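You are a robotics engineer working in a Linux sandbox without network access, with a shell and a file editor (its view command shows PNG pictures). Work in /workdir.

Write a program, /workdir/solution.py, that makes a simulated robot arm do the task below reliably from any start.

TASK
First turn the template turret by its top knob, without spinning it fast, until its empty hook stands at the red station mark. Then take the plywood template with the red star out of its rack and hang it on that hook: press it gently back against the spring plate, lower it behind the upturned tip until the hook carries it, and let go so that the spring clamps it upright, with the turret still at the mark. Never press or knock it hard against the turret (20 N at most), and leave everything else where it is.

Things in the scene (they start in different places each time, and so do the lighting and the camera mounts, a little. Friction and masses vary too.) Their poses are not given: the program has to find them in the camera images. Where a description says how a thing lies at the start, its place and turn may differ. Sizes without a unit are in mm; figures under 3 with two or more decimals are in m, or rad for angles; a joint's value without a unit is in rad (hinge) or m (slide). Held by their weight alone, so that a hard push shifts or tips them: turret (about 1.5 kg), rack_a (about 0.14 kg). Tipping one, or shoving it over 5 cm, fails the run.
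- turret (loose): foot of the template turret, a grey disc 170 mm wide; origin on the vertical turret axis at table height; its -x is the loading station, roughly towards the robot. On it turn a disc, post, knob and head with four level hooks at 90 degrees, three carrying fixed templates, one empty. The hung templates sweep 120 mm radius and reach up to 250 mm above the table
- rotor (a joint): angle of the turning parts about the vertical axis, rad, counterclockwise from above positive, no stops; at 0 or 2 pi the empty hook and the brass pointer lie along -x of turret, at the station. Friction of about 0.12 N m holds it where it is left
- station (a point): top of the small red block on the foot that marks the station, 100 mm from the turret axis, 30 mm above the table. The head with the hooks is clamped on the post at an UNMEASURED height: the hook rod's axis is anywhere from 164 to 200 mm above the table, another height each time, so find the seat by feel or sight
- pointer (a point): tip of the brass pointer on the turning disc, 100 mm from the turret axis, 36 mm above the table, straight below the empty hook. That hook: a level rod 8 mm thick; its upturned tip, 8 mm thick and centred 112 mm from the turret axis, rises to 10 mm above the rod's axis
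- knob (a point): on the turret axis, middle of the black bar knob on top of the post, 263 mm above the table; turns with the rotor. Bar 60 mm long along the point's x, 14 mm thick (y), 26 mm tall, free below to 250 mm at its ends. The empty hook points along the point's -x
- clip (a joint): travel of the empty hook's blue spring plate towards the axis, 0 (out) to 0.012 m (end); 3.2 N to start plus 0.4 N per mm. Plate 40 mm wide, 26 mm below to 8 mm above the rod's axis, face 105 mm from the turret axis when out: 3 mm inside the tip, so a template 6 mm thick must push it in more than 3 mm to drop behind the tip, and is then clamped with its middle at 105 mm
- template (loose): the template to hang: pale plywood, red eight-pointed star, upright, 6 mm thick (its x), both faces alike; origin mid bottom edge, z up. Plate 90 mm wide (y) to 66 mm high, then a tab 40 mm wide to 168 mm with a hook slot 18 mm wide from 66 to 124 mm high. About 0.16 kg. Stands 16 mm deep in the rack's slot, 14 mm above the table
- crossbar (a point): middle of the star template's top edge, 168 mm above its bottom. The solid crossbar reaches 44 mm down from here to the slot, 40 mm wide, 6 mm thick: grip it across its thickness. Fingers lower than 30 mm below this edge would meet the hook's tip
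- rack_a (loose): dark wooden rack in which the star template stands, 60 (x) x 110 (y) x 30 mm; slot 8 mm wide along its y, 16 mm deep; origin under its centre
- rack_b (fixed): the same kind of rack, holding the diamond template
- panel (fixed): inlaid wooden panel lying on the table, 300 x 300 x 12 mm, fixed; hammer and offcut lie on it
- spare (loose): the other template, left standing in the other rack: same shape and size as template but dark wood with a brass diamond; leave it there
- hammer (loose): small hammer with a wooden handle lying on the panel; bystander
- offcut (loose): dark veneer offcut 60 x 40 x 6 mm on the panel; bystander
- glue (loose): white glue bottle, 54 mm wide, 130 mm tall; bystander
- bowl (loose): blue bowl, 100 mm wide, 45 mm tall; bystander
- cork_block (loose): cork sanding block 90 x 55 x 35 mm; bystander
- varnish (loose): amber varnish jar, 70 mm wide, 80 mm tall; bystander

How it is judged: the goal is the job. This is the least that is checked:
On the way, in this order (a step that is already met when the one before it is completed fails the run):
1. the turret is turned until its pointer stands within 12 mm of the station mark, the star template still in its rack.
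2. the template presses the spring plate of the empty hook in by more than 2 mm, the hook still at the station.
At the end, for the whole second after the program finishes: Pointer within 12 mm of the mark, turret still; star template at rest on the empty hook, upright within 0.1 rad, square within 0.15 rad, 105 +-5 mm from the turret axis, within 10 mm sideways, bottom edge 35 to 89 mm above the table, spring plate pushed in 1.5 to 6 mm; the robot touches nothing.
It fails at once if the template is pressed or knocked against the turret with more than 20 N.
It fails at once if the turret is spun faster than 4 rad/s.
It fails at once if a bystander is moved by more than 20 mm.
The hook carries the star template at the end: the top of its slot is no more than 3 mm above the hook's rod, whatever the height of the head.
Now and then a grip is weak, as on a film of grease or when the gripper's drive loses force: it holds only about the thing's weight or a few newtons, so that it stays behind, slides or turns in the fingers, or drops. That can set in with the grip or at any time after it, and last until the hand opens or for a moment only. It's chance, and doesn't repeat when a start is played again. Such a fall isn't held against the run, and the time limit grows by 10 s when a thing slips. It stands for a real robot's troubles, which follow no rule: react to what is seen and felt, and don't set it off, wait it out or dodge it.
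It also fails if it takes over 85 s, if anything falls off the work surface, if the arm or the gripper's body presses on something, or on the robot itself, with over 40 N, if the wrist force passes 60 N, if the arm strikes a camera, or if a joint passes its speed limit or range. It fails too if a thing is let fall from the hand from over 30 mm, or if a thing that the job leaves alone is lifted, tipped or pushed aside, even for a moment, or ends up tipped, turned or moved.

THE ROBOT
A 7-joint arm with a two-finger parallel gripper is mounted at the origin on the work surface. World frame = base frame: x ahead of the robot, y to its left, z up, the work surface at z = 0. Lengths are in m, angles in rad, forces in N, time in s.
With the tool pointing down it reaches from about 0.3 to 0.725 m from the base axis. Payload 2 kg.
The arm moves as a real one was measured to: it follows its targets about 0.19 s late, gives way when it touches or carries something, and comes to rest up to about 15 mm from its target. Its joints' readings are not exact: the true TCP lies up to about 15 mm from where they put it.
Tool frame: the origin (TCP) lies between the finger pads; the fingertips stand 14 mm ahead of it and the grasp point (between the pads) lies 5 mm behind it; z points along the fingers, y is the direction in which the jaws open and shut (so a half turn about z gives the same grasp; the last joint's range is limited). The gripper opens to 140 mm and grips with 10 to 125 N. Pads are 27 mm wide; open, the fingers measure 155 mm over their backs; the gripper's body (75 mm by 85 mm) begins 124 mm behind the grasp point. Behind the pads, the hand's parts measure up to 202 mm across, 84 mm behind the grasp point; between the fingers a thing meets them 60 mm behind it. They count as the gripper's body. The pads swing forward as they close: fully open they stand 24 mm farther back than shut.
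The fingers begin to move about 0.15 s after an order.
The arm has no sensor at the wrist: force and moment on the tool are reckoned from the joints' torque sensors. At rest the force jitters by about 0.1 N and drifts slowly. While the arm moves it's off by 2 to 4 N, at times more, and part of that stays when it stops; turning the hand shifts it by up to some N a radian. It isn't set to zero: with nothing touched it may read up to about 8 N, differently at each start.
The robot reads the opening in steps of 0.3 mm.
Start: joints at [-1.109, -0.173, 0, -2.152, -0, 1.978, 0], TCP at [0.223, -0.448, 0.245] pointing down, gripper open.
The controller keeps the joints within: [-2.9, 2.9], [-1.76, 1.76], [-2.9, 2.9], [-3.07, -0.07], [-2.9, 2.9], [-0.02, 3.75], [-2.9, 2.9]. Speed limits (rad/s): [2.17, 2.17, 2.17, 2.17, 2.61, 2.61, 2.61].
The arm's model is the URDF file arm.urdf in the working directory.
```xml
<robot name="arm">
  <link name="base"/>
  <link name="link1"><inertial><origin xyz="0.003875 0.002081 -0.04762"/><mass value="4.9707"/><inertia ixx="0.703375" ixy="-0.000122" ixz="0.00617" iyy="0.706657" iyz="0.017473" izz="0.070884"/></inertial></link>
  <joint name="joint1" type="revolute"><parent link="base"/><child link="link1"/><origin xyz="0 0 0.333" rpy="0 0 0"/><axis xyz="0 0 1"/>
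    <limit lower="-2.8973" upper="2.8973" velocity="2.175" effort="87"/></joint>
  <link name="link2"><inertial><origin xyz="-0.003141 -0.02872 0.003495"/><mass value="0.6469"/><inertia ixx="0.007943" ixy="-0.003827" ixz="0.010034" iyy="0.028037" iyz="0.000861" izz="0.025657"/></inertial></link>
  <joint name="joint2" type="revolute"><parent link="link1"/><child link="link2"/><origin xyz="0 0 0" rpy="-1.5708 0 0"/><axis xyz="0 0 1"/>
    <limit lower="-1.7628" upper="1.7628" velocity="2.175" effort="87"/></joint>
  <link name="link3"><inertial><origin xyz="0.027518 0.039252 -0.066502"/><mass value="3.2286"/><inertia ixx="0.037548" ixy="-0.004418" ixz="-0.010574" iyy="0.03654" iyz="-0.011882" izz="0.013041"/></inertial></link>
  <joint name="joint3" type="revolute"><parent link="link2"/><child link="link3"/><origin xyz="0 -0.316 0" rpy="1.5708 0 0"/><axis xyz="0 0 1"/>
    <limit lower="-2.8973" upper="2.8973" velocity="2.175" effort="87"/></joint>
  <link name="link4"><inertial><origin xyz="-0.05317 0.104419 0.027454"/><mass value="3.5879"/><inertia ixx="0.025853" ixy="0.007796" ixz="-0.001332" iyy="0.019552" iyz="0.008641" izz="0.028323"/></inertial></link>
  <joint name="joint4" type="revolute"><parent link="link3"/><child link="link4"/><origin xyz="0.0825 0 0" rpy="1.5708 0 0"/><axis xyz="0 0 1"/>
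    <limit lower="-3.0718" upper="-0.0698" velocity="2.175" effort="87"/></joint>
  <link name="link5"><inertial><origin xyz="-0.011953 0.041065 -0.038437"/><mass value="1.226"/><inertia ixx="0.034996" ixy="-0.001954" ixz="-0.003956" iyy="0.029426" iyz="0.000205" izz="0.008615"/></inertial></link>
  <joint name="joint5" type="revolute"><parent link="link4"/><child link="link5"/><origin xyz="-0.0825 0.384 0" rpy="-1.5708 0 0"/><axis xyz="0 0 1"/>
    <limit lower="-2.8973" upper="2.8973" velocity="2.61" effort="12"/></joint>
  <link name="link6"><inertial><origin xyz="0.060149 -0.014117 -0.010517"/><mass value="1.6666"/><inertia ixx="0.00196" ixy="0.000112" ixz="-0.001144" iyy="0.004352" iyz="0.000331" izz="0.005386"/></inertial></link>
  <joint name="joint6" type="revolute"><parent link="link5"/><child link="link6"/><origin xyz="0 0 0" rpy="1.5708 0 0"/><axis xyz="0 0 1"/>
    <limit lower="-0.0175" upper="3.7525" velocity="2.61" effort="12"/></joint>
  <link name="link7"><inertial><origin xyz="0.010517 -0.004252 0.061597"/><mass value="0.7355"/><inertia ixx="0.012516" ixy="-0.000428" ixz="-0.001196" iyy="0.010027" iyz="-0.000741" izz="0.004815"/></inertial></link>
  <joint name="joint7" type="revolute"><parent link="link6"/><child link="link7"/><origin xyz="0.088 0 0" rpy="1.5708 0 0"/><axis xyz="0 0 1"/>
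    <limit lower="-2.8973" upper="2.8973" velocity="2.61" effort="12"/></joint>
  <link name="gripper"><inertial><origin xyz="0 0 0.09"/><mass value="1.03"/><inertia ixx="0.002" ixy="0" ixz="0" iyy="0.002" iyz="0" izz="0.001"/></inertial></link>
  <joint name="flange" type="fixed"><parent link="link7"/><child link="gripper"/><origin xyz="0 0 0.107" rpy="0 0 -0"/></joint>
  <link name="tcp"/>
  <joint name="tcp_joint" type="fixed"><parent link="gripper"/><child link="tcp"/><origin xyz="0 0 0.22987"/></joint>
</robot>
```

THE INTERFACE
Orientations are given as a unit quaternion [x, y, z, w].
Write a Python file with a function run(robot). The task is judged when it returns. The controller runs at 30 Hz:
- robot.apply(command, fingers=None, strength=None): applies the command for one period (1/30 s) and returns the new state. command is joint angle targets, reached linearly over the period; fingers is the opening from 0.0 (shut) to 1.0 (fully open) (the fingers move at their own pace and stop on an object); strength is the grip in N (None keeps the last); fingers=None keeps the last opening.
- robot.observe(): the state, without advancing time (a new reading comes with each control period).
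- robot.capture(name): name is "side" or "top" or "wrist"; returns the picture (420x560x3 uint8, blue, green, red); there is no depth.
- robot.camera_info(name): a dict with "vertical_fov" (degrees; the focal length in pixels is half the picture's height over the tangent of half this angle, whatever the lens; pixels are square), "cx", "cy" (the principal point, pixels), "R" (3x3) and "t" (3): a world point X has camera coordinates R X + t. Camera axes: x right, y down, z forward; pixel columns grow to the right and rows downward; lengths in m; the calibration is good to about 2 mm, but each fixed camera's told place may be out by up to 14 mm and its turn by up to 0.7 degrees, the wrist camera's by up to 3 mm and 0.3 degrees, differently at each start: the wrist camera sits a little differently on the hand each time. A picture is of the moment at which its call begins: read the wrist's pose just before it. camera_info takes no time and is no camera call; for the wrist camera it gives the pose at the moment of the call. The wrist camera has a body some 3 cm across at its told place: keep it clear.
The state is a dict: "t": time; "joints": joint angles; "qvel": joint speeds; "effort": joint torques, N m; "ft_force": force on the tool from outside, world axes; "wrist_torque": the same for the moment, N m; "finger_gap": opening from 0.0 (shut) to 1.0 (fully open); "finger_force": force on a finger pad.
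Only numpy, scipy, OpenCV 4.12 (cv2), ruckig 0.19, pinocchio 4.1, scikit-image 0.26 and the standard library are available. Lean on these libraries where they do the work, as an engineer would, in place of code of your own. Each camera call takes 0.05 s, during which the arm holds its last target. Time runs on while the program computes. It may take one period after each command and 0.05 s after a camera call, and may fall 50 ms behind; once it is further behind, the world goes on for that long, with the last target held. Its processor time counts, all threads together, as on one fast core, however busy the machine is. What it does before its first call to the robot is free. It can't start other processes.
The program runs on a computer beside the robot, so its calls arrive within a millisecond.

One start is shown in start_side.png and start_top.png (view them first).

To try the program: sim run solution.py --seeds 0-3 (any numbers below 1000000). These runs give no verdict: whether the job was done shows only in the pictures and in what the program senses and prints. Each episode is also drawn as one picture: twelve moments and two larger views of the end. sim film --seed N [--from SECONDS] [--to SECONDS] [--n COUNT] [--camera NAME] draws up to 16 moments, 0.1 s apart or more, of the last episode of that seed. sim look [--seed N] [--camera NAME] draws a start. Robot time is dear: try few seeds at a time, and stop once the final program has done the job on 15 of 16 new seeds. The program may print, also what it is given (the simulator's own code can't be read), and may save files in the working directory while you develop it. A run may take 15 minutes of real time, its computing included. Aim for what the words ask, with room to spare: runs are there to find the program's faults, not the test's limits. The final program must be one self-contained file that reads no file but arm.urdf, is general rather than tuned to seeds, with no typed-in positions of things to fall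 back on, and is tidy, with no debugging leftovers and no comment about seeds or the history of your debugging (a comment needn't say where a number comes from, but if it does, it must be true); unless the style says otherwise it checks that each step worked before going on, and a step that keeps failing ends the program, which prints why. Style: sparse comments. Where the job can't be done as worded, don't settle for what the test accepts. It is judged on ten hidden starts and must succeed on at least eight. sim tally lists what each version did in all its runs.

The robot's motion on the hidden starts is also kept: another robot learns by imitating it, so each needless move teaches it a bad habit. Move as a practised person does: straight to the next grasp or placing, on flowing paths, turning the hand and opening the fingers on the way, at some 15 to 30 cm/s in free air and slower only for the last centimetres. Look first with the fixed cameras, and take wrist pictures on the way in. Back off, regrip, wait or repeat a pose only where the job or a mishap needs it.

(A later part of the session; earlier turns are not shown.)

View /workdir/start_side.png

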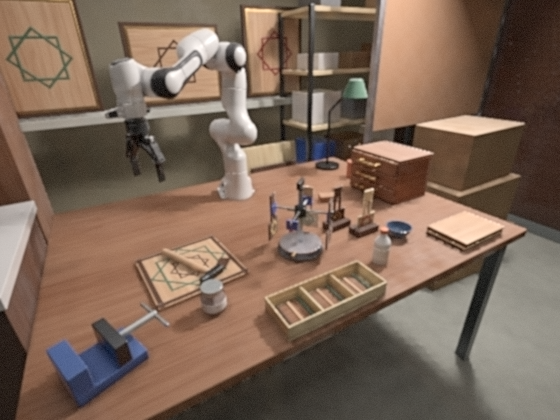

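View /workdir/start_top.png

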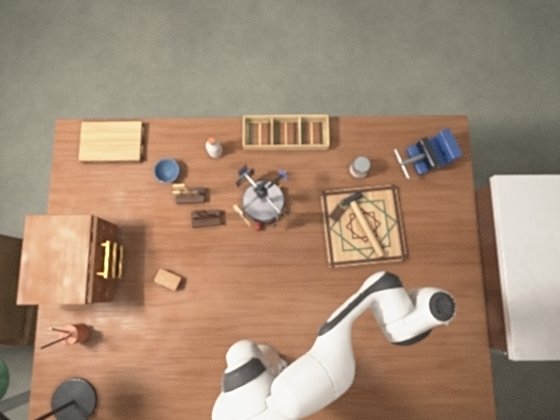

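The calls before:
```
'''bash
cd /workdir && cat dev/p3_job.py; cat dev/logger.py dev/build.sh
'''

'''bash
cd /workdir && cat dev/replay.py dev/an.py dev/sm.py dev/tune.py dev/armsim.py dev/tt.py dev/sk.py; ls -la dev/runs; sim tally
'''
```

```text

# ---------------------------------------------------------------- the job

SPEED = 0.28
KNOB_HEIGHT = 0.262
GRIP_DEPTH = 0.010      # of the TCP below the template's top edge
SLOT_TOP = 0.044        # below the top edge
SEAT_RADIUS, PRESS_RADIUS, PLATE_RADIUS = 0.105, 0.1025, 0.108      # of the template's middle
ENTRY_LIFT = 0.012      # of the slot's top above the rod while the tip passes through
HEIGHT, WEIGHT = 0.168, 1.6
GRIP_FORCE = 60
PLATE_DRAG = 2.5
LOST = "the template is not between the fingers"
BOTH = ("turret", "template")


def offset(vector):
    return np.r_[vector, 0.0]


def route(start, leave, vias, arrive, goal):
    """Path that runs straight for half of the vectors leave and arrive at its ends and is rounded between."""
    head = [] if leave is None else [start + offset(0.02 * leave), start + offset(leave)]
    tail = [] if arrive is None else [goal + offset(arrive), goal + offset(0.02 * arrive)]
    return spline([start, *head, *vias, *tail, goal])


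class Job:
    def __init__(self, robot):
        self.robot = robot
        self.scene = Scene(take(robot, "top"))
        self.arm = Arm(robot)
        self.watched, self.interval = (), 0.25
        self.looked, self.seen = -1.0, {}
        self.before_look = self.path = None
        self.look(["pads"])

    # ------------------------------------------------------------ moving and looking

    def look(self, things):
        state = self.arm.state
        if self.before_look:
            self.before_look()
        found = self.scene.update(take(self.robot, "wrist"), state, things)
        self.looked = state["t"]
        self.seen.update({name: state["t"] for name in found})
        self.arm.state = self.robot.observe()
        return found

    def fresh(self, name, age=0.8):
        return self.arm.time - self.seen.get(name, -np.inf) < age

    def tick(self, pose_at):
        picture = self.watched and self.arm.time - self.looked > self.interval
        clock = self.arm.time + DT + (0.025 if picture else 0)
        self.arm.bias += 0.2 * (self.scene.x[BIAS] - self.arm.bias)
        self.arm.step(pose_at(clock), clock)
        if picture:
            self.look(self.watched)

    def glide(self, path, goal=None, speed=SPEED, first=(0, 0), last=(0, 0), spin=1.7, stop=None):
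        """Follow a path whose end moves with goal(). Returns False, after braking, if stop() cut it short."""
        poses = schedule(path, speed, first, last, spin)
        times = self.arm.time + DT * np.arange(len(poses))
        progress = np.cumsum(np.r_[0, np.linalg.norm(np.diff(poses, axis=0) * [1, 1, 1, 0.1], axis=1)])
        blend = np.sin(np.pi / 2 * np.minimum(progress / (0.7 * progress[-1] + 1e-9), 1)) ** 2
        shift = np.zeros(4)

        def pose_at(clock):
            return np.array([np.interp(clock, times, column) for column in (poses + np.outer(blend, shift)).T])

        while self.arm.time < times[-1]:
            if goal:
                shift += 0.2 * (goal() - path[-1] - shift)
            self.tick(pose_at)
            if stop and stop():
                return False
        return True

    def hold(self, seconds, goal=None, until=None):
        """Stay, or creep after goal(), for at most so long; returns whether until() came true."""
        end = self.arm.time + seconds
        while self.arm.time < end:
            if until and until():
                return True
            pose = self.arm.pose + (0.2 * (goal() - self.arm.pose) if goal else 0)
            self.tick(lambda clock: pose)
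        return bool(until and until())

    def near(self, pose, tolerance):
        T = self.arm.tool()
        return np.linalg.norm(pose[:3] - T[:3, 3]) < tolerance and abs(wrap(pose[3] - yaw_of(T))) < 0.04

    def close(self, width, strength, goal):
        """Shut the fingers; returns whether they stopped on something of this width."""
        arm = self.arm
        arm.opening, arm.strength = 0.0, strength
        gaps = deque([np.inf], maxlen=3)

        def stopped():
            gaps.append(arm.gap)
            return np.ptp(gaps) < 0.0005 and (arm.state["finger_force"] > 3 or arm.gap < width + 0.004)

        self.hold(0.2, goal)
        self.hold(1.0, goal, stopped)
        return abs(arm.gap - width) < 0.003

    def open(self, opening):
        self.arm.opening = opening
        if not self.hold(1.0, until=lambda: self.arm.gap > opening - 0.012):
            raise Failure("the fingers do not open")

    # ------------------------------------------------------------ turning the turret

    def turn_left(self):
        return wrap(self.scene.mark()[0] - self.scene.x[ROTOR])

    def knob_pose(self, yaw):
        """The grip on the two ends of the knob that is nearest to the given yaw."""
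        x = self.scene.x
        return np.r_[x[AXIS], KNOB_HEIGHT, yaw + wrap(x[ROTOR] + np.pi / 2 - yaw, np.pi)]

    def knob_plan(self):
        """The yaw at which to grip, such that the last joint has room for the whole turn."""
        middle = np.arctan2(*self.scene.x[AXIS][::-1])
        turn = self.turn_left()
        return self.knob_pose(middle - np.sign(turn) * min(abs(turn) / 2, 0.8))[3]

    def reach_knob(self):
        arm, yaw = self.arm, self.knob_plan()
        goal = self.knob_pose(yaw)
        via = arm.pose + 0.25 * (goal - arm.pose)
        via[2] = KNOB_HEIGHT + 0.10
        self.watched = ["turret"]

        def unsure():
            height = arm.pose[2] - KNOB_HEIGHT
            distance = np.linalg.norm(arm.pose[:2] - self.scene.x[AXIS])
            if distance < 0.06:
                arm.opening = 0.086
            return distance < 0.02 and height < 0.06 and not self.fresh("turret")

        if not self.glide(route(arm.pose, None, [via], 0.11 * UP, goal), lambda: self.knob_pose(yaw),
                          last=(0.025, 0.08), stop=unsure):
            raise Failure("the wrist camera does not find the turret")

    def turn_once(self):
        """Grip the knob and turn towards the mark, until there or until the knob slips."""
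        arm, scene = self.arm, self.scene
        yaw = arm.pose[3]
        self.watched = ()
        self.hold(0.8, lambda: self.knob_pose(yaw), lambda: self.near(self.knob_pose(yaw), 0.003))
        arm.firm = np.eye(7)[6]
        if not self.close(0.060, 30, lambda: self.knob_pose(yaw)):
            return
        grip = first_grip = yaw_of(arm.tool()) - scene.x[ROTOR]
        hand = yaw_of(arm.tool())

        def predict():
            nonlocal hand
            turned = wrap(yaw_of(arm.tool()) - hand)
            hand += turned
            scene.x[ROTOR] += turned
            scene.loosen([ROTOR], 0.02)
            scene.loosen(AXIS, 0.0005)
            scene.reset(TILT, 0, 0.004)

        turn = self.turn_left()
        end = arm.pose[3] + turn

        def goal():
            return np.r_[scene.x[AXIS], KNOB_HEIGHT, end + wrap(hand + self.turn_left() - end)]

        def slipped():
            return abs(wrap(hand - scene.x[ROTOR] - first_grip)) > 0.2 or abs(arm.gap - 0.060) > 0.006

        self.watched, self.before_look = ["turret"], predict
        if self.glide(spline([arm.pose, goal()]), goal, spin=1.4, stop=slipped):
            self.hold(1.0, goal, lambda: abs(wrap(goal()[3] - yaw_of(arm.tool()))) < 0.015)
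        else:
            self.hold(0.3)

    def turn_turret(self):
        arm, scene = self.arm, self.scene
        self.reach_knob()
        for _ in range(4):
            self.turn_once()
            self.interval, arm.opening = 0.15, 0.090
            self.open(0.090)
            self.before_look, self.interval = None, 0.25
            arm.firm = np.ones(7)
            scene.reset(TILT, 0, 5e-4)
            scene.loosen([ROTOR, *AXIS], [0.01, 0.001, 0.001])
            if "turret" in self.look(["turret"]) and scene.mark()[1] > 0.12 and abs(self.turn_left()) < 0.05:
                return
            print("the pointer is not at the mark yet: gripping the knob again")
            self.glide(spline([arm.pose, self.knob_pose(self.knob_plan())]))
        raise Failure("the turret cannot be turned to the mark")

    # ------------------------------------------------------------ taking the template

    def at_hook(self):
        """Whether the template is, by the estimate, so near that the hook is in its slot or touches it."""
        x = self.scene.x
        slot = carry(self.scene.template(self.arm.tool()), -SLOT_TOP * UP)
        return np.linalg.norm(slot[:2] - x[AXIS]) < 0.122 and slot[2] > x[HEAD] - 0.01

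    def crossbar_pose(self, yaw):
        """The grip straight above the place where the template is supported, even if it leans."""
        T = self.scene.template(None)
        support = carry(T, -(SLOT_TOP if self.at_hook() else HEIGHT) * UP)
        return np.r_[support[:2], T[2, 3] - GRIP_DEPTH, yaw + wrap(yaw_of(T) + np.pi / 2 - yaw, np.pi)]

    def reach_template(self, leave):
        arm = self.arm
        goal = self.crossbar_pose(arm.pose[3])
        twist = goal[3] - np.arctan2(goal[1], goal[0])
        goal[3] -= np.pi * np.sign(twist) * (abs(twist) > 2.65)
        yaw = goal[3]
        opening = 0.034 + 2 * np.linalg.norm(goal[:2] - self.scene.x[PLACE[:2]])
        clear = arm.pose[2] + (0 if leave is None else 0.03)
        self.interval = 0.18

        def unsure():
            if arm.pose[2] >= clear:
                arm.opening = opening
            distance = np.linalg.norm((arm.pose - self.crossbar_pose(yaw))[:3])
            self.watched = ["template"] if distance < 0.24 else ["turret"]
            return distance < 0.04 and not self.fresh("template")

        if leave is None and np.linalg.norm((arm.pose - goal)[:2]) < 0.006:
            self.open(opening)
            path = spline([arm.pose, goal])
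        else:
            path = route(arm.pose, leave, [], (0.06 if leave is None else 0.10) * UP, goal)
        if not self.glide(path, lambda: self.crossbar_pose(yaw), last=(0.03, 0.08), stop=unsure):
            raise Failure("the wrist camera does not find the star template")

    def grip_template(self):
        arm, scene = self.arm, self.scene
        yaw = arm.pose[3]
        self.watched = ()
        self.hold(0.8, lambda: self.crossbar_pose(yaw), lambda: self.near(self.crossbar_pose(yaw), 0.003))
        if not self.close(0.0048, GRIP_FORCE, lambda: self.crossbar_pose(yaw)):
            return False
        scene.set_template(scene.template(None), arm.tool(), True, 0.001, [0.01, 0.006, 0.006])
        scene.x[[PLACE[1], LEAN[1]]] = 0
        scene.x[TURN] -= wrap(scene.x[TURN] - np.pi / 2, np.pi)
        return True

    def grip_fault(self):
        x = self.scene.x
        if self.arm.gap < 0.0015:
            return LOST
        if self.arm.state["finger_force"] < GRIP_FORCE / 4:
            return "the grip has gone weak"
        if x[PLACE[2]] < GRIP_DEPTH - 0.008 or abs(x[LEAN[0]]) > 0.06:
            return "the template has slid in the fingers"
        return None

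    def let_go(self, opening=0.028):
        """Take the arm's force off the template and open the fingers."""
        arm, scene = self.arm, self.scene
        pose = np.r_[arm.tool()[:3, 3], arm.pose[3]]
        if self.at_hook():
            pose[:2] = self.hook_pose(pose[3], SEAT_RADIUS, 0)[:2]
        arm.load, arm.firm = np.zeros(6), np.zeros(7)
        self.watched, self.before_look = (), None
        self.hold(0.2, lambda: pose)
        self.open(opening)
        scene.x[LEAN[1]] = 0
        scene.set_template(scene.template(arm.tool()), None, False, 0.003, [0.02, 0.01, 0.02])
        scene.reset([CLIP], 0.003 * self.at_hook(), 0.002)
        scene.reset(TILT, 0, 5e-4)
        scene.loosen([ROTOR, *AXIS], [0.01, 0.001, 0.001])
        arm.firm = np.ones(7)

    def set_down(self, path):
        """Stand the template in its slot if it is still above it, else on a free spot along the path."""
        arm, x = self.arm, self.scene.x
        if np.linalg.norm((arm.pose - path[0])[:2]) < 0.0015:
            spot, floor = path[0], path[0, 2] + GRIP_DEPTH - HEIGHT
        else:
            taken = np.array([self.scene.rack[:2], self.scene.spare[:2], x[AXIS]])
            lack = np.maximum([0.115, 0.125, 0.15] - cdist(path[:, :2], taken), 0).sum(axis=1)
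            spot, floor = path[np.argmin(np.linalg.norm((path - arm.pose)[:, :2], axis=1) + 20 * lack)], 0.0

        def standing():
            return np.r_[spot[:2], floor + HEIGHT - x[PLACE[2]] - 0.002, spot[3]]

        self.glide(spline([arm.pose, np.r_[spot[:2], arm.pose[2], spot[3]], standing()]), standing, speed=0.2,
                   last=(0.012, 0.06), stop=lambda: arm.gap < 0.0015 or arm.behind[2] < -0.007)
        self.hold(0.2)

    def find_again(self, places):
        """Look for the template at the places where it may have stayed."""
        arm, scene = self.arm, self.scene
        arm.load, arm.firm = np.zeros(6), np.ones(7)
        self.watched, self.before_look = (), None
        self.open(0.06)
        self.hold(0.3)
        for place in places:
            scene.set_template(place, None, False, [0.008, 0.008, 0.003], [0.02, 0.04, 0.03])
            if self.look(["template"]):
                return
        raise Failure("the template has fallen and stands neither where it was taken nor on the hook")

    # ------------------------------------------------------------ hanging it

    def hook_pose(self, yaw, radius, lift):
        """Tool pose that puts the top of the held template's slot so far out and above the rod."""
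        x = self.scene.x
        yaw = yaw + wrap(x[ROTOR] + np.pi / 2 - yaw, np.pi)
        slot = carry(self.scene.template(frame(yaw=yaw) @ DOWN), -SLOT_TOP * UP)
        return np.r_[np.r_[x[AXIS], x[HEAD] + 0.004 + lift] + radius * heading(x[ROTOR]) - slot, yaw]

    def clear_route(self, start, goal, arrive):
        """The shortest of some paths that keeps the held template clear of the spare and the hung ones."""
        x, spare = self.scene.x, self.scene.spare
        width = lattice([0.0], np.linspace(-0.045, 0.045, 7), [0.0]).reshape(-1, 3)
        tops = np.vstack([np.r_[spare[:2], CROSSBAR_HEIGHT] + spun(width, spare[2:])[0],
                          np.r_[x[AXIS], x[HEAD] + 0.048] + np.vstack(
                              spun(width + [SEAT_RADIUS, 0, 0], x[ROTOR] + np.arange(1, 4) * np.pi / 2))])
        ahead = goal + offset(arrive) - start
        side = offset(np.cross(UP, ahead[:3]) / np.linalg.norm(ahead[:2]))
        level, high = max(0.245, goal[2]), 0.43
        choices = [(level, [])] + [(level, [start + along * ahead + aside * side]) for along in (0.05, 0.3, 0.6, 0.9)
                                   for aside in (-0.2, -0.14, -0.09, -0.05, 0.05, 0.09, 0.14, 0.2)]
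        choices.append((high, [start, start + ahead]))
        best = np.inf, None
        for height, vias in choices:
            path = route(start, (height - start[2]) * UP, [np.r_[v[:2], height, v[3]] for v in vias], arrive, goal)
            poses = path[::5]
            edge = (poses[:, None, :3] + spun(width, poses[:, 3] + np.pi / 2)).reshape(-1, 3)
            above = np.maximum(edge[:, 2:] + GRIP_DEPTH - HEIGHT - tops[:, 2], 0)
            room = np.hypot(cdist(edge[:, :2], tops[:, :2]), above).min(axis=1)
            reach = np.hypot(poses[:, 0], poses[:, 1])
            lack = max(min(0.045, room[:len(width)].min() - 0.003) - room.min(), 0) \
                + max(0.3 - reach.min(), 0) + max(reach.max() - max(reach[0], reach[-1]) - 0.01, 0)
            cost = np.linalg.norm(np.diff(path[:, :3], axis=0), axis=1).sum() + 40 * lack
            best = min(best, (cost, path), key=lambda item: item[0])
        return best[1]

    def spring_load(self):
        """What the template's weight and the spring plate do to the tool at the planned pose."""
        x, pose = self.scene.x, self.arm.pose
        out = heading(x[ROTOR])
        travel = out @ (self.hook_pose(pose[3], PLATE_RADIUS, 0) - pose)[:3]
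        aligned = np.linalg.norm(np.cross(out, np.r_[pose[:2] - x[AXIS], 0])) < 0.02
        push = aligned * np.interp(travel, [0, 0.003, 0.012], [0, 3.6, 7.0]) * out
        return np.r_[push - WEIGHT * UP, np.cross(-0.055 * UP, push)]

    def track_held(self):
        arm, scene = self.arm, self.scene
        scene.loosen([*PLACE[::2], LEAN[0]], [0.0003, 0.002, 0.01])
        if self.at_hook():
            out = heading(scene.x[ROTOR])
            travel = out @ (self.hook_pose(arm.pose[3], PLATE_RADIUS, 0)[:3] - arm.tool()[:3, 3])
            scene.reset([CLIP], max(travel, 0), 0.0015)
            scene.reset(TILT, 0, 0.002)
            scene.loosen([LEAN[1], ROTOR], [0.01, 0.003])

    def press(self):
        """Carry the template to the hook and press the spring plate in; returns what went wrong, if anything."""
        arm, scene = self.arm, self.scene
        yaw = self.hook_pose(arm.pose[3], PRESS_RADIUS, ENTRY_LIFT)[3]
        out, free_force = heading(scene.x[ROTOR]), arm.force
        fault = None

        def pressed():
            return self.hook_pose(yaw, PRESS_RADIUS, ENTRY_LIFT)

        def trouble():
            nonlocal fault, free_force
            arm.load = self.spring_load()
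            if not self.at_hook():
                free_force = arm.force
            elif np.linalg.norm(arm.behind) > 0.007 or np.linalg.norm(arm.force - free_force) > 11:
                fault = "the template meets the hook wrongly"
            fault = self.grip_fault() or fault
            return fault

        def behind_tip():
            return trouble() or out @ (arm.tool()[:3, 3] - pressed()[:3]) < 0.0015

        self.watched, self.before_look = BOTH, self.track_held
        self.interval = 0.18
        if self.at_hook():
            self.path = spline([arm.pose, pressed() + offset(0.003 * out), pressed()])
        else:
            self.path = self.clear_route(arm.pose, pressed(), 0.085 * out)
        if self.glide(self.path, pressed, first=(0.02, 0.10), last=(0.026, 0.04), stop=trouble):
            if not self.hold(1.0, pressed, behind_tip):
                fault = "the spring plate does not give way"
        return fault

    def lower(self):
        """Lower the template until the rod is felt to carry it."""
        arm = self.arm
        yaw, force, load = arm.pose[3], arm.force, arm.load
        heights = deque([np.inf], maxlen=4)

        def carried():
            heights.append(arm.tool()[2, 3])
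            lift = heights[-1] - self.hook_pose(yaw, PRESS_RADIUS, 0)[2]
            arm.load = arm.load + 0.4 * (load + np.r_[PLATE_DRAG * UP, 0, 0, 0] - arm.load)
            stalled = np.ptp(heights) < 0.0004 and -arm.behind[2] > (0.0015 if lift < 0.002 else 0.006)
            return stalled or arm.force[2] - force[2] > 10 or arm.gap < 0.0015

        path = spline([arm.pose, self.hook_pose(yaw, PRESS_RADIUS, -0.009)])
        if self.glide(path, speed=0.03, last=(0.014, 0.014), stop=carried):
            self.hold(0.3, until=carried)

    def hanging_fault(self):
        x = self.scene.x
        if not self.fresh("template") or not self.fresh("turret"):
            return "the template is not seen on the hook"
        radius, _, lift = carry(np.linalg.inv(frame([*x[AXIS], x[HEAD] + 0.004], x[ROTOR]))
                                @ self.scene.template(None), -SLOT_TOP * UP)
        if abs(radius - SEAT_RADIUS) > 0.0035 or lift > 0.002:
            return "the template is not seated behind the tip"
        return "the template hangs askew" if np.abs(x[LEAN]).max() > 0.08 else None

    def hang_template(self):
        arm, scene = self.arm, self.scene
        self.reach_template(0.08 * UP)
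        # The wrist camera has now told how far the top camera's fix of the racks was out.
        correction = np.r_[scene.x[PLACE[:2]] - scene.rack[:2], 0]
        scene.rack, scene.spare = scene.rack + correction, scene.spare + correction
        for _ in range(5):
            taken = scene.template(None)
            fault = self.press() if self.grip_template() else LOST
            if fault is None:
                self.lower()
                self.let_go()
                self.watched = BOTH
                self.glide(spline([arm.pose, arm.pose + offset(0.06 * UP)]))
                fault = self.hanging_fault()
                if fault is None:
                    return
            elif fault != LOST:
                if not (self.at_hook() and len(self.path) and np.ptp(self.path[:, :2], axis=0).max() < 0.03):
                    self.set_down(self.path)
                fault = LOST if arm.gap < 0.0015 else fault
                if fault != LOST:
                    self.let_go()
                    self.look(["template"])
            print(f"{fault}: taking the template again")
            if fault == LOST or not self.fresh("template"):
                x = scene.x
                on_hook = frame(np.r_[x[AXIS], x[HEAD] + 0.048] + SEAT_RADIUS * heading(x[ROTOR]), x[ROTOR])
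                self.find_again([taken, on_hook])
            self.reach_template(None)
        raise Failure("the template cannot be hung")

    def run(self):
        self.turn_turret()
        self.hang_template()
        if abs(self.turn_left()) > 0.1:
            raise Failure("the template hangs, but the turret has turned away from the mark")
        print("done: the star template hangs on the hook at the mark")


def run(robot):
    try:
        Job(robot).run()
    except Failure as failure:
        print("stopped:", failure)


# ---- development logging
import pickle as _p, time as _t, traceback as _tb, sys as _sys
_run = run
class _R:
    def __init__(s, r): s.r=r; s.log=[]; s.pics=[]; s.job=None
    def observe(s): return s.r.observe()
    def camera_info(s,n): return s.r.camera_info(n)
    def capture(s,n):
        st=s.r.observe(); i=s.r.camera_info(n); im=s.r.capture(n); s.pics.append(dict(n=n,s=st,i=i,im=im)); return im
    def apply(s,c,f=None,g=None):
        fr=_sys._getframe(); names=[]
        while fr: names.append(fr.f_code.co_name); fr=fr.f_back
        c,f,g=_fault(s,c,f,g,names)
        st=s.r.apply(c,f,g); a=s.job.arm
        s.log.append(dict(s=st,c=c,f=f,pose=a.pose.copy(),bias=a.bias.copy(),ref=a.q.copy(),behind=a.behind.copy(),load=a.load.copy(),x=s.job.scene.x.copy(),held=s.job.scene.held,at='/'.join(names[3:5][::-1]))); return st
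def _fault(s,c,f,g,names): return c,f,g
#FAULT
def run(robot):
    r=_R(robot); look=Job.look
    def _look(self,things):
        r.job=self; DEBUG.clear(); f=look(self,things); r.pics[-1].update(x=self.scene.x.copy(),P=self.scene.P.copy(),held=self.scene.held,found={k:v*(1 if k in f else -1) for k,v in DEBUG.items()},things=list(things),mark=self.scene.mark()); return f
    Job.look=_look
    try: _run(r)
    except Exception: print(_tb.format_exc())
    Job.look=look
    name='dev/runs/%d.pkl'%int(_t.time()*1000); end=robot.observe()['t']
    r.capture('side'); r.capture('top'); r.capture('wrist')
    _p.dump((r.log,r.pics,r.job and r.job.scene.spare),open(name,'wb')); print(name,'t=%.1f'%end)
cd /workdir; cat dev/p1_motion.py dev/p2_vision.py dev/p3_job.py > solution.py; cat solution.py dev/logger.py > dev/logged.py
```

```text
import sys,time,copy; sys.path.insert(0,'dev')
from an import *
from multiprocessing import Pool
cv2.setNumThreads(1)
def one(f):
    log,pics,_=load(f); rng=np.random.default_rng(0); base=Scene(View(pics[0]['im'],pics[0]['i'])); out=[]; tm=[]; sup={'turret':[],'template':[]}
    tk=next(l['s']['t'] for l in log if 'close' in l['at']); tt=next((l['s']['t'] for l in log if 'reach_template' in l['at']),99); tg=next((l['s']['t'] for l in log if l['held']),99)
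    tr=next((p['x'][ROTOR-int(0)] for p in pics if 'x' in p and p['s']['t']>tt and len(p['x'])==27),None)
    for trial in range(8):
        s=copy.deepcopy(base); k=trial>0; c=rng.normal(0,.008,2)*k
        s.x[AXIS]+=c+rng.normal(0,.003,2)*k; s.x[PLACE[:2]]+=c+rng.normal(0,.006,2)*k; s.x[ROTOR]+=rng.normal(0,.07)*k; s.x[TURN]+=rng.normal(0,.12)*k; last=0; pl=pics[1]
        for p in pics[1:-3]:
            t=p['s']['t']
            if t<tk: th=['pads'] if p is pics[1] else ['turret']
            elif tt<t<tg and np.linalg.norm(forward(p['s']['joints'])[:3,3]-s.x[PLACE])<.26: th=['template']
            else: continue
            DEBUG.clear(); t0=time.process_time(); fo=s.update(View(p['im'],p['i']),p['s'],th); tm.append(time.process_time()-t0)
            for n in sup:
                if n in DEBUG: sup[n].append(DEBUG[n])
            if fo==['template']: last+=1; pl=p
            if t<tk: K=(np.linalg.inv(forward(p['s']['joints']+s.x[BIAS]))@np.r_[s.x[AXIS],s.x[HEAD],1])[:3]
        T=np.linalg.inv(forward(pl['s']['joints']+s.x[BIAS]))@s.template(None)
        out.append(np.r_[K*1e3,s.x[ROTOR]*100,T[:3,3]*1e3,s.x[TURN]*100,last])
    o=np.array(out); return f[-9:-4],'dev',np.abs(o-np.median(o,0)).max(0)[:-1],'n',o[:,-1].min(),'ms',np.percentile(tm,[50,100])*1e3,*[np.percentile(v,[0,10,50])*100 for v in sup.values() if v]
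for r in Pool(4).map(one,sorted(glob.glob('dev/runs/*'))[-int(sys.argv[1]):]): print(*r)
import os; os.environ['OMP_NUM_THREADS']='1';os.environ['OPENBLAS_NUM_THREADS']='1'
import sys,pickle,glob; sys.path.insert(0,'.')
from solution import *
import solution
np.set_printoptions(precision=1,suppress=True,linewidth=220,floatmode='fixed')
def load(k):
    f=k if k.endswith('pkl') else sorted(glob.glob('dev/runs/*.pkl'))[int(k)]
    return pickle.load(open(f,'rb'))
def table(log,t0=0,t1=99,n=3):
    for l in log[::n]:
        s=l['s']
        if not t0<=s['t']<=t1: continue
        T=forward(s['joints']+l['bias']); x=l['x']; Rr=frame(yaw=x[ROTOR])[:3,:3].T
        print('%5.2f'%s['t'],'%-22s'%l['at'],'ref',l['pose'][:3]*1e3,'%.2f'%l['pose'][3],'hook',Rr@(T[:3,3]-np.r_[x[AXIS],x[HEAD]])*1e3,'beh',Rr@l['behind']*1e3,'F',Rr@s['ft_force'],'gap %.1f %.0f'%(s['finger_gap']*140,s['finger_force']))
def looks(pics,t0=0,t1=99):
    for p in pics:
        if 'x' in p and t0<=p['s']['t']<=t1:
            x=p['x']; print('%5.2f'%p['s']['t'],' '.join('%s%.2f'%(k[:2],v) for k,v in p['found'].items()).ljust(20),'ax',x[[*AXIS,HEAD,CLIP]]*1e3,x[TILT]*1e3,'rot %.3f mk %.3f/%.2f'%(x[ROTOR],*p['mark']),'tem',x[PLACE]*1e3,(x[[*LEAN,TURN]]*1e3).round(),'mnt',x[MOUNT[:3]]*1e3)
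def overlay(p,z=2):
    v=View(p['im'],p['i']); im=cv2.resize(p['im'],None,fx=z,fy=z,interpolation=cv2.INTER_CUBIC)
    if 'x' in p:
        sc=Scene.__new__(Scene); sc.held=p['held']; st=p['s']; mount=v.from_world@forward(st['joints'])
        def inc(x):
            b=sc.bodies(x,st['joints'],st['finger_gap']*STROKE); c=frame(x[MOUNT[:3]],lean=x[MOUNT[3:]])@mount@np.linalg.inv(b['tool']); return {k:c@T for k,T in b.items()}
        f=Outline(v,inc,p['x'],TURRET+TEMPLATE)
        for u in f.uv: im[int((u[1]+.5)*z),int((u[0]+.5)*z)]=(0,255,0)
    return im
def sheet(pics,ts,box=(130,90,400,290),z=2,cols=3,name='dev/a.png'):
    W=[p for p in pics if p['n']=='wrist']; ims=[]
    for t in ts:
        p=min(W,key=lambda p:abs(p['s']['t']-t)); im=overlay(p,z)[box[1]*z:box[3]*z,box[0]*z:box[2]*z].copy(); ims.append(cv2.putText(im,'%.2f'%p['s']['t'],(5,20),0,.7,(0,255,255),2))
    while len(ims)%cols: ims.append(ims[0]*0)
    cv2.imwrite(name,np.vstack([np.hstack(ims[i:i+cols]) for i in range(0,len(ims),cols)]))
if __name__=='__main__':
    log,pics,_=load(sys.argv[1]); a=[float(v) for v in sys.argv[2:4]] or [0,99]
    table(log,*a,int(sys.argv[4]) if len(sys.argv)>4 else 3); looks(pics,*a)
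import sys; sys.path.insert(0,'dev')
from an import *
def summary(f):
    log,pics,sp=load(f); W=[p for p in pics if 'x' in p]; o=[f[-9:-4],'T%.1f'%log[-1]['s']['t']]
    t=[p for p in W if 'turret' in p['found']]; o.append('lock %.1f'%t[0]['s']['t'])
    o.append('turn %.2f q7 %.1f..%.1f'%(wrap(W[-1]['mark'][0]-t[0]['x'][ROTOR]),min(l['s']['joints'][6] for l in log),max(l['s']['joints'][6] for l in log)))
    o.append('tilt %.0f'%(1e3*max(np.linalg.norm(p['x'][TILT]) for p in W)))
    def hk(l):
        x=l['x']; return frame(yaw=x[ROTOR])[:3,:3].T@(forward(l['s']['joints']+l['bias'])[:3,3]-np.r_[x[AXIS],x[HEAD]])*1e3
    H=[l for l in log if l['held']]
    if H:
        h=np.array([hk(l) for l in H]); m=(h[:,0]<120)&(abs(h[:,1])<20)
        if m.any(): o.append('lat %.1f rmin %.1f zseat %.1f depth %.1f piv %.0f'%(np.abs(h[m,1]).max(),h[m,0].min(),h[m,2].min(),H[-1]['x'][PLACE[2]]*1e3,H[-1]['x'][LEAN[0]]*1e3))
    x=W[-1]['x']; s=Scene.__new__(Scene); s.x=x; s.held=False
    o.append('h %.0f end %s lean %s clip %.1f mark %.3f sup %s'%(x[HEAD]*1e3,carry(np.linalg.inv(frame([*x[AXIS],x[HEAD]+.004],x[ROTOR]))@s.template(None),-SLOT_TOP*UP)*1e3,(x[LEAN]*1e3).round(),x[CLIP]*1e3,wrap(W[-1]['mark'][0]-x[ROTOR]),np.array(list(W[-1]['found'].values()))*10))
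    print(*o); return pics
if __name__=='__main__':
    ims=[]
    for f in sorted(glob.glob('dev/runs/*.pkl'))[-int(sys.argv[1]):]:
        pics=summary(f); ims.append(cv2.putText(np.hstack([cv2.resize(pics[-1]['im'][110:270,200:340],None,fx=1.5,fy=1.5,interpolation=cv2.INTER_CUBIC),cv2.resize(pics[-3]['im'][140:300,220:380],None,fx=1.5,fy=1.5,interpolation=cv2.INTER_CUBIC)]),f[-9:-4],(3,14),0,.5,(0,255,255)))
    while len(ims)%4: ims.append(ims[0]*0)
    cv2.imwrite('dev/b.png',np.vstack([np.hstack(ims[i:i+4]) for i in range(0,len(ims),4)]))
import os; os.environ['OMP_NUM_THREADS']='1'
import sys; sys.path.insert(0,'dev')
from p1_motion import *
import armsim
from multiprocessing import Pool
np.set_printoptions(precision=1,suppress=True,linewidth=200)
X=np.load('dev/arm2.npy')[:28]; B=np.array([-.05,.9,-.14,-.46,.2,0,0])
class Fake:
    def __init__(s,x,b): s.s=armsim.Sim(x,np.array([-1.109,-.173,0,-2.152,0,1.978,0])); s.s.ext=lambda q,v:b; s.buf=deque([s.s.q]*5); s.c=s.s.q
    def observe(s): return dict(t=s.s.t,joints=s.s.q.copy(),ft_force=np.zeros(3),finger_gap=1)
    def sub(s,c): s.buf.append(c); s.s.step(s.buf.popleft(),1/60)
    def apply(s,c,*a): s.sub((c+s.c)/2); s.sub(c); s.c=c; return s.observe()
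def trial(x,b):
    r=Fake(x,b); a=Arm(r); out=[]; looked=0
    for pts,last in [([(.3,-.36,.37,-.9),(.62,-.07,.37,.5),(.62,-.07,.264,.5),(.62,-.07,.262,.5)],(.03,.08)),([(.62,-.07,.33,.5),(.46,.2,.28,1.5),(.46,.2,.174,1.5),(.46,.2,.172,1.5)],(.03,.08)),([(.46,.2,.245,1.5),(.425,-.067,.24,1.4),(.498,-.067,.24,1.4),(.5,-.067,.24,1.4)],(.028,.035))]:
        S=spline([a.pose]+pts); P=schedule(S,.28,(0,1),last); E=[]; ts=a.time+DT*np.arange(len(P)); u=S[-1,:3]-S[-20,:3]; u/=np.linalg.norm(u)
        while a.time<ts[-1]+.6:
            pic=a.time-looked>.25; ck=a.time+DT+.025*pic
            a.step([np.interp(ck,ts,c) for c in P.T],ck)
            if pic: looked=a.time; [r.sub(r.c) for _ in range(3)]; a.state=r.observe()
            e=P[-1,:3]-a.tool()[:3,3]; E.append([a.time-ts[-1],e@u*1e3,np.linalg.norm(e-u*(e@u))*1e3])
        E=np.array(E); out.append([E[E[:,1]<17,2].max(),np.abs(E[E[:,0]>.1,1]).max(),E[E[:,0]>.1,2].max()])
    return np.array(out)
rng=np.random.default_rng(0); V=[(X,B)]+[(X*np.exp(rng.normal(0,.12,28)),B+rng.normal(0,.15,7)) for _ in range(4)]
def ev(p):
    Arm.GAIN,Arm.INTEGRAL,Arm.LAG,Arm.INERTIA=p; R=np.array([trial(*v) for v in V]); return p,R[0].max(0),R.max(1).mean(0),R.max((0,1))
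for r in Pool(4).map(ev,[(g,i,l,m) for g,i in [(0,0),(.3,1),(.3,2.5),(.6,2.5)] for l in (.09,.105) for m in (.5,1)]): print(*r)
import numpy as np, pinocchio as pin
m=pin.buildModelFromUrdf('/workdir/arm.urdf'); d=m.createData(); G=m.getFrameId('gripper'); F=m.getFrameId('tcp')
class Sim:
    def __init__(s,x,q,n=4):
        s.x=x; s.q=q.copy(); s.v=np.zeros(7); s.c=q.copy(); s.cf=q.copy(); s.n=n; s.fr=np.zeros(7); s.ext=None; s.t=0
    def step(s,c,T=1/30):
        x=s.x; n=int(round(s.n*T*30)); h=T/n; c0=s.c
        J=pin.computeFrameJacobian(m,d,s.q,G,pin.LOCAL_WORLD_ALIGNED); A=J[:3].T@J[:3]; B=J[3:].T@J[3:]
        K=np.diag(x[:7])+x[14]*A+x[15]*B; D=np.diag(x[7:14])+x[16]*A+x[17]*B
        M=pin.crba(m,d,s.q); M=np.triu(M)+np.triu(M,1).T+np.eye(7)*x[26]
        b=pin.nonLinearEffects(m,d,s.q,s.v).copy()-pin.computeGeneralizedGravity(m,d,s.q)
        H=M+h*D; Hi=np.linalg.inv(H); f=x[18:25]; dg=np.diag(Hi)*h
        for k in range(n):
            s.cf+=(c0+(c-c0)*(k+1)/n-s.cf)*min(1,h/(x[25]+h))
            ex=0 if s.ext is None else s.ext(s.q,s.v)
            v=Hi@(M@s.v+h*(K@(s.cf-s.q)-b+s.fr+ex))
            for _ in range(2):
                for j in range(7):
                    nf=min(f[j],max(-f[j],s.fr[j]-v[j]/dg[j])); v+=Hi[:,j]*(h*(nf-s.fr[j])); s.fr[j]=nf
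            s.v=v; s.q=s.q+h*v
        s.c=c.copy(); s.t+=T
import os; os.environ['OMP_NUM_THREADS']='1';os.environ['OPENBLAS_NUM_THREADS']='1'
import pickle,glob,time
exec(open('dev/p1_motion.py').read()+open('dev/p2_vision.py').read())
DBG=[];DBG2=[];DBG3=[];cv2.setNumThreads(1)
np.set_printoptions(precision=2,suppress=True,linewidth=200)
info=pickle.load(open(sorted(glob.glob('dev/p0_*'))[0],'rb'))['top'][0]; ims=[]
for i in range(40):
    im=cv2.imread(f'dev/tops/{i}.png'); v=View(im,info); t=time.process_time(); s=Scene(v); t=time.process_time()-t
    o=cv2.resize(im,None,fx=1.7,fy=1.7,interpolation=cv2.INTER_CUBIC); px=lambda p:tuple((v.pixels(carry(v.from_world,np.array(p)))*1.7).round().astype(int))
    a=np.r_[s.x[AXIS],0]; cv2.circle(o,px(a+[0,0,.03]),33,(0,255,0),1); cv2.circle(o,px(a+.104*heading(s.x[ROTOR])+[0,0,.185]),9,(0,255,0),1); m,red=s.mark(); cv2.line(o,px(a+.12*heading(m)+[0,0,.03]),px(a+.16*heading(m)+[0,0,.03]),(0,0,255),1)
    for r,c in ((s.x[RACK_AT],(0,255,0)),(s.spare_from_rack+np.r_[s.x[RACK_AT][:2],0],(255,0,0))):
        cv2.polylines(o,[np.array([px(carry(frame([*r[:2],.03],r[2]),np.array([x,y,0]))) for x,y in((-.035,-.06),(.035,-.06),(.035,.06),(-.035,.06))])],True,c,1)
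    ims.append(o[230:502,212:586]); print(i,'%.0fms'%(t*1e3),s.x[AXIS],'%.2f %.2f red %.2f'%(wrap(s.x[ROTOR]-m),wrap(m-np.pi-np.arctan2(a[1],a[0])),red),s.x[RACK_AT],DBG[-2][0],np.array(DBG[-1],float).ravel())
cv2.imwrite('dev/a.png',np.vstack([np.hstack(ims[i:i+5]) for i in range(0,40,5)]))
for p in []:
    pics=pickle.load(open(p,'rb'))[1]; s=Scene(View(pics[0]['im'],pics[0]['i']))
    for q in pics:
        if q['n']!='wrist': continue
        t=time.process_time(); f=s.update(View(q['im'],q['i']),q['s'],dict(pads=PADS) if q['tag']=='0' else dict(turret=TURRET,template=TEMPLATE,rack=RACK)); t=time.process_time()-t
        print(q['tag'],'%.0fms'%(t*1e3),{k:round(float(v),2) for k,v in f.items()},(s.x[[*AXIS,HEAD,ROTOR,*PLACE,TURN]]*1e3).round(1),(s.x[:13]*1e3).round(1),np.array(s.mark()))

D=np.array(DBG3); D=D[:,:1]-D[:,1:]; print(D.min(0),D.mean(0),D.std(0),sep='\n')
import pickle,glob
exec(open('dev/p1_motion.py').read()+open('dev/p2_vision.py').read())
LAB=np.array([[.46,.12,.31],[.49,.11,0],[.39,.22,-.16],[.58,.18,-.63],[.51,.11,-.16],[.51,.08,.16],[.52,.41,-.47],[.52,.28,-.31],[.63,.21,-.16],[.59,.25,-.31],[.6,.21,.16],[.5,.16,.31],[.7,.22,.31],[.45,.11,.16],[.69,.27,-.31],[.59,.36,.63],[.6,.32,-.16],[.54,.28,-.47],[.56,.22,-.16],[.62,.3,0],[.44,.16,-.16],[.54,.39,.16],[.53,.2,-.47],[.56,.41,-.1],[.56,.34,0],[.6,.38,.31],[.47,.22,-.4],[.52,.26,-.1],[.45,.27,-.1],[.6,.21,-.63],[.56,.23,0],[.55,.37,-.16],[.6,.24,-.47],[.56,.16,-.16],[.44,.32,.16],[.42,.3,.47],[.53,.42,-.4],[.44,.08,0],[.44,.2,.31],[.62,.22,-.16]])
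if __name__=='__main__':
  sharp=lambda x:x
  info=pickle.load(open(sorted(glob.glob('dev/p0_*'))[0],'rb'))['top'][0]; rows=[]
  for i in (0,2,3,4,7,9,23,36):
    v=View(cv2.imread(f'dev/tops/{i}.png'),info); m,(a,b)=next(sketches(v,np.r_[LAB[i,:2],0],LAB[i,2:],22)); w=cv2.getRectSubPix(v.image,(45,45),m.tolist())
    rows.append(np.vstack([w,np.dstack([np.exp(a)*150]*3)]))
  cv2.imwrite('dev/a.png',cv2.resize(np.hstack(rows),None,fx=5,fy=5,interpolation=0))
total 517344
drwxr-xr-x 2 agent agent     4096 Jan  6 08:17 .
drwxr-xr-x 4 agent agent     4096 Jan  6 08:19 ..
-rw-r--r-- 1 agent agent 36106327 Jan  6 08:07 1799222858343.pkl
-rw-r--r-- 1 agent agent 20179298 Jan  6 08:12 1799223176809.pkl
-rw-r--r-- 1 agent agent 36770993 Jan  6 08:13 1799223189732.pkl
-rw-r--r-- 1 agent agent 37490065 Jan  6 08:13 1799223190984.pkl
-rw-r--r-- 1 agent agent 40385044 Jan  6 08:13 1799223202543.pkl
-rw-r--r-- 1 agent agent 39533422 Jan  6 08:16 1799223374820.pkl
-rw-r--r-- 1 agent agent 41695512 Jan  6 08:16 1799223374952.pkl
-rw-r--r-- 1 agent agent 47435570 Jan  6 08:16 1799223381502.pkl
-rw-r--r-- 1 agent agent 48915228 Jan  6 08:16 1799223385876.pkl
-rw-r--r-- 1 agent agent 43144975 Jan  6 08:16 1799223412189.pkl
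-rw-r--r-- 1 agent agent 44572467 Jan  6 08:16 1799223417463.pkl
-rw-r--r-- 1 agent agent 46016202 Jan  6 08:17 1799223428983.pkl
-rw-r--r-- 1 agent agent 47465688 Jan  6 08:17 1799223438478.pkl
version 1, dev/probe0.py: 2 runs, on seeds 0-1; peak wrist force 0 N, highest fall 0 mm, largest shift of a thing to be left alone 0 mm
version 2, dev/probe1.py: 2 runs, on seeds 0-1; peak wrist force 2 N, highest fall 0 mm, largest shift of a thing to be left alone 0 mm
version 3, dev/logged.py: 1 runs, on seeds 0; peak wrist force 8 N, highest fall 0 mm, largest shift of a thing to be left alone 0 mm
version 4, dev/logged.py: 4 runs, on seeds 1-4; peak wrist force 11 N, highest fall 0 mm, largest shift of a thing to be left alone 0 mm
version 5, dev/logged.py: 8 runs, on seeds 3,5-7,9-10,12,15; peak wrist force 11 N, highest fall 0 mm, largest shift of a thing to be left alone 0 mm
The program as it stands hasn't run.
```

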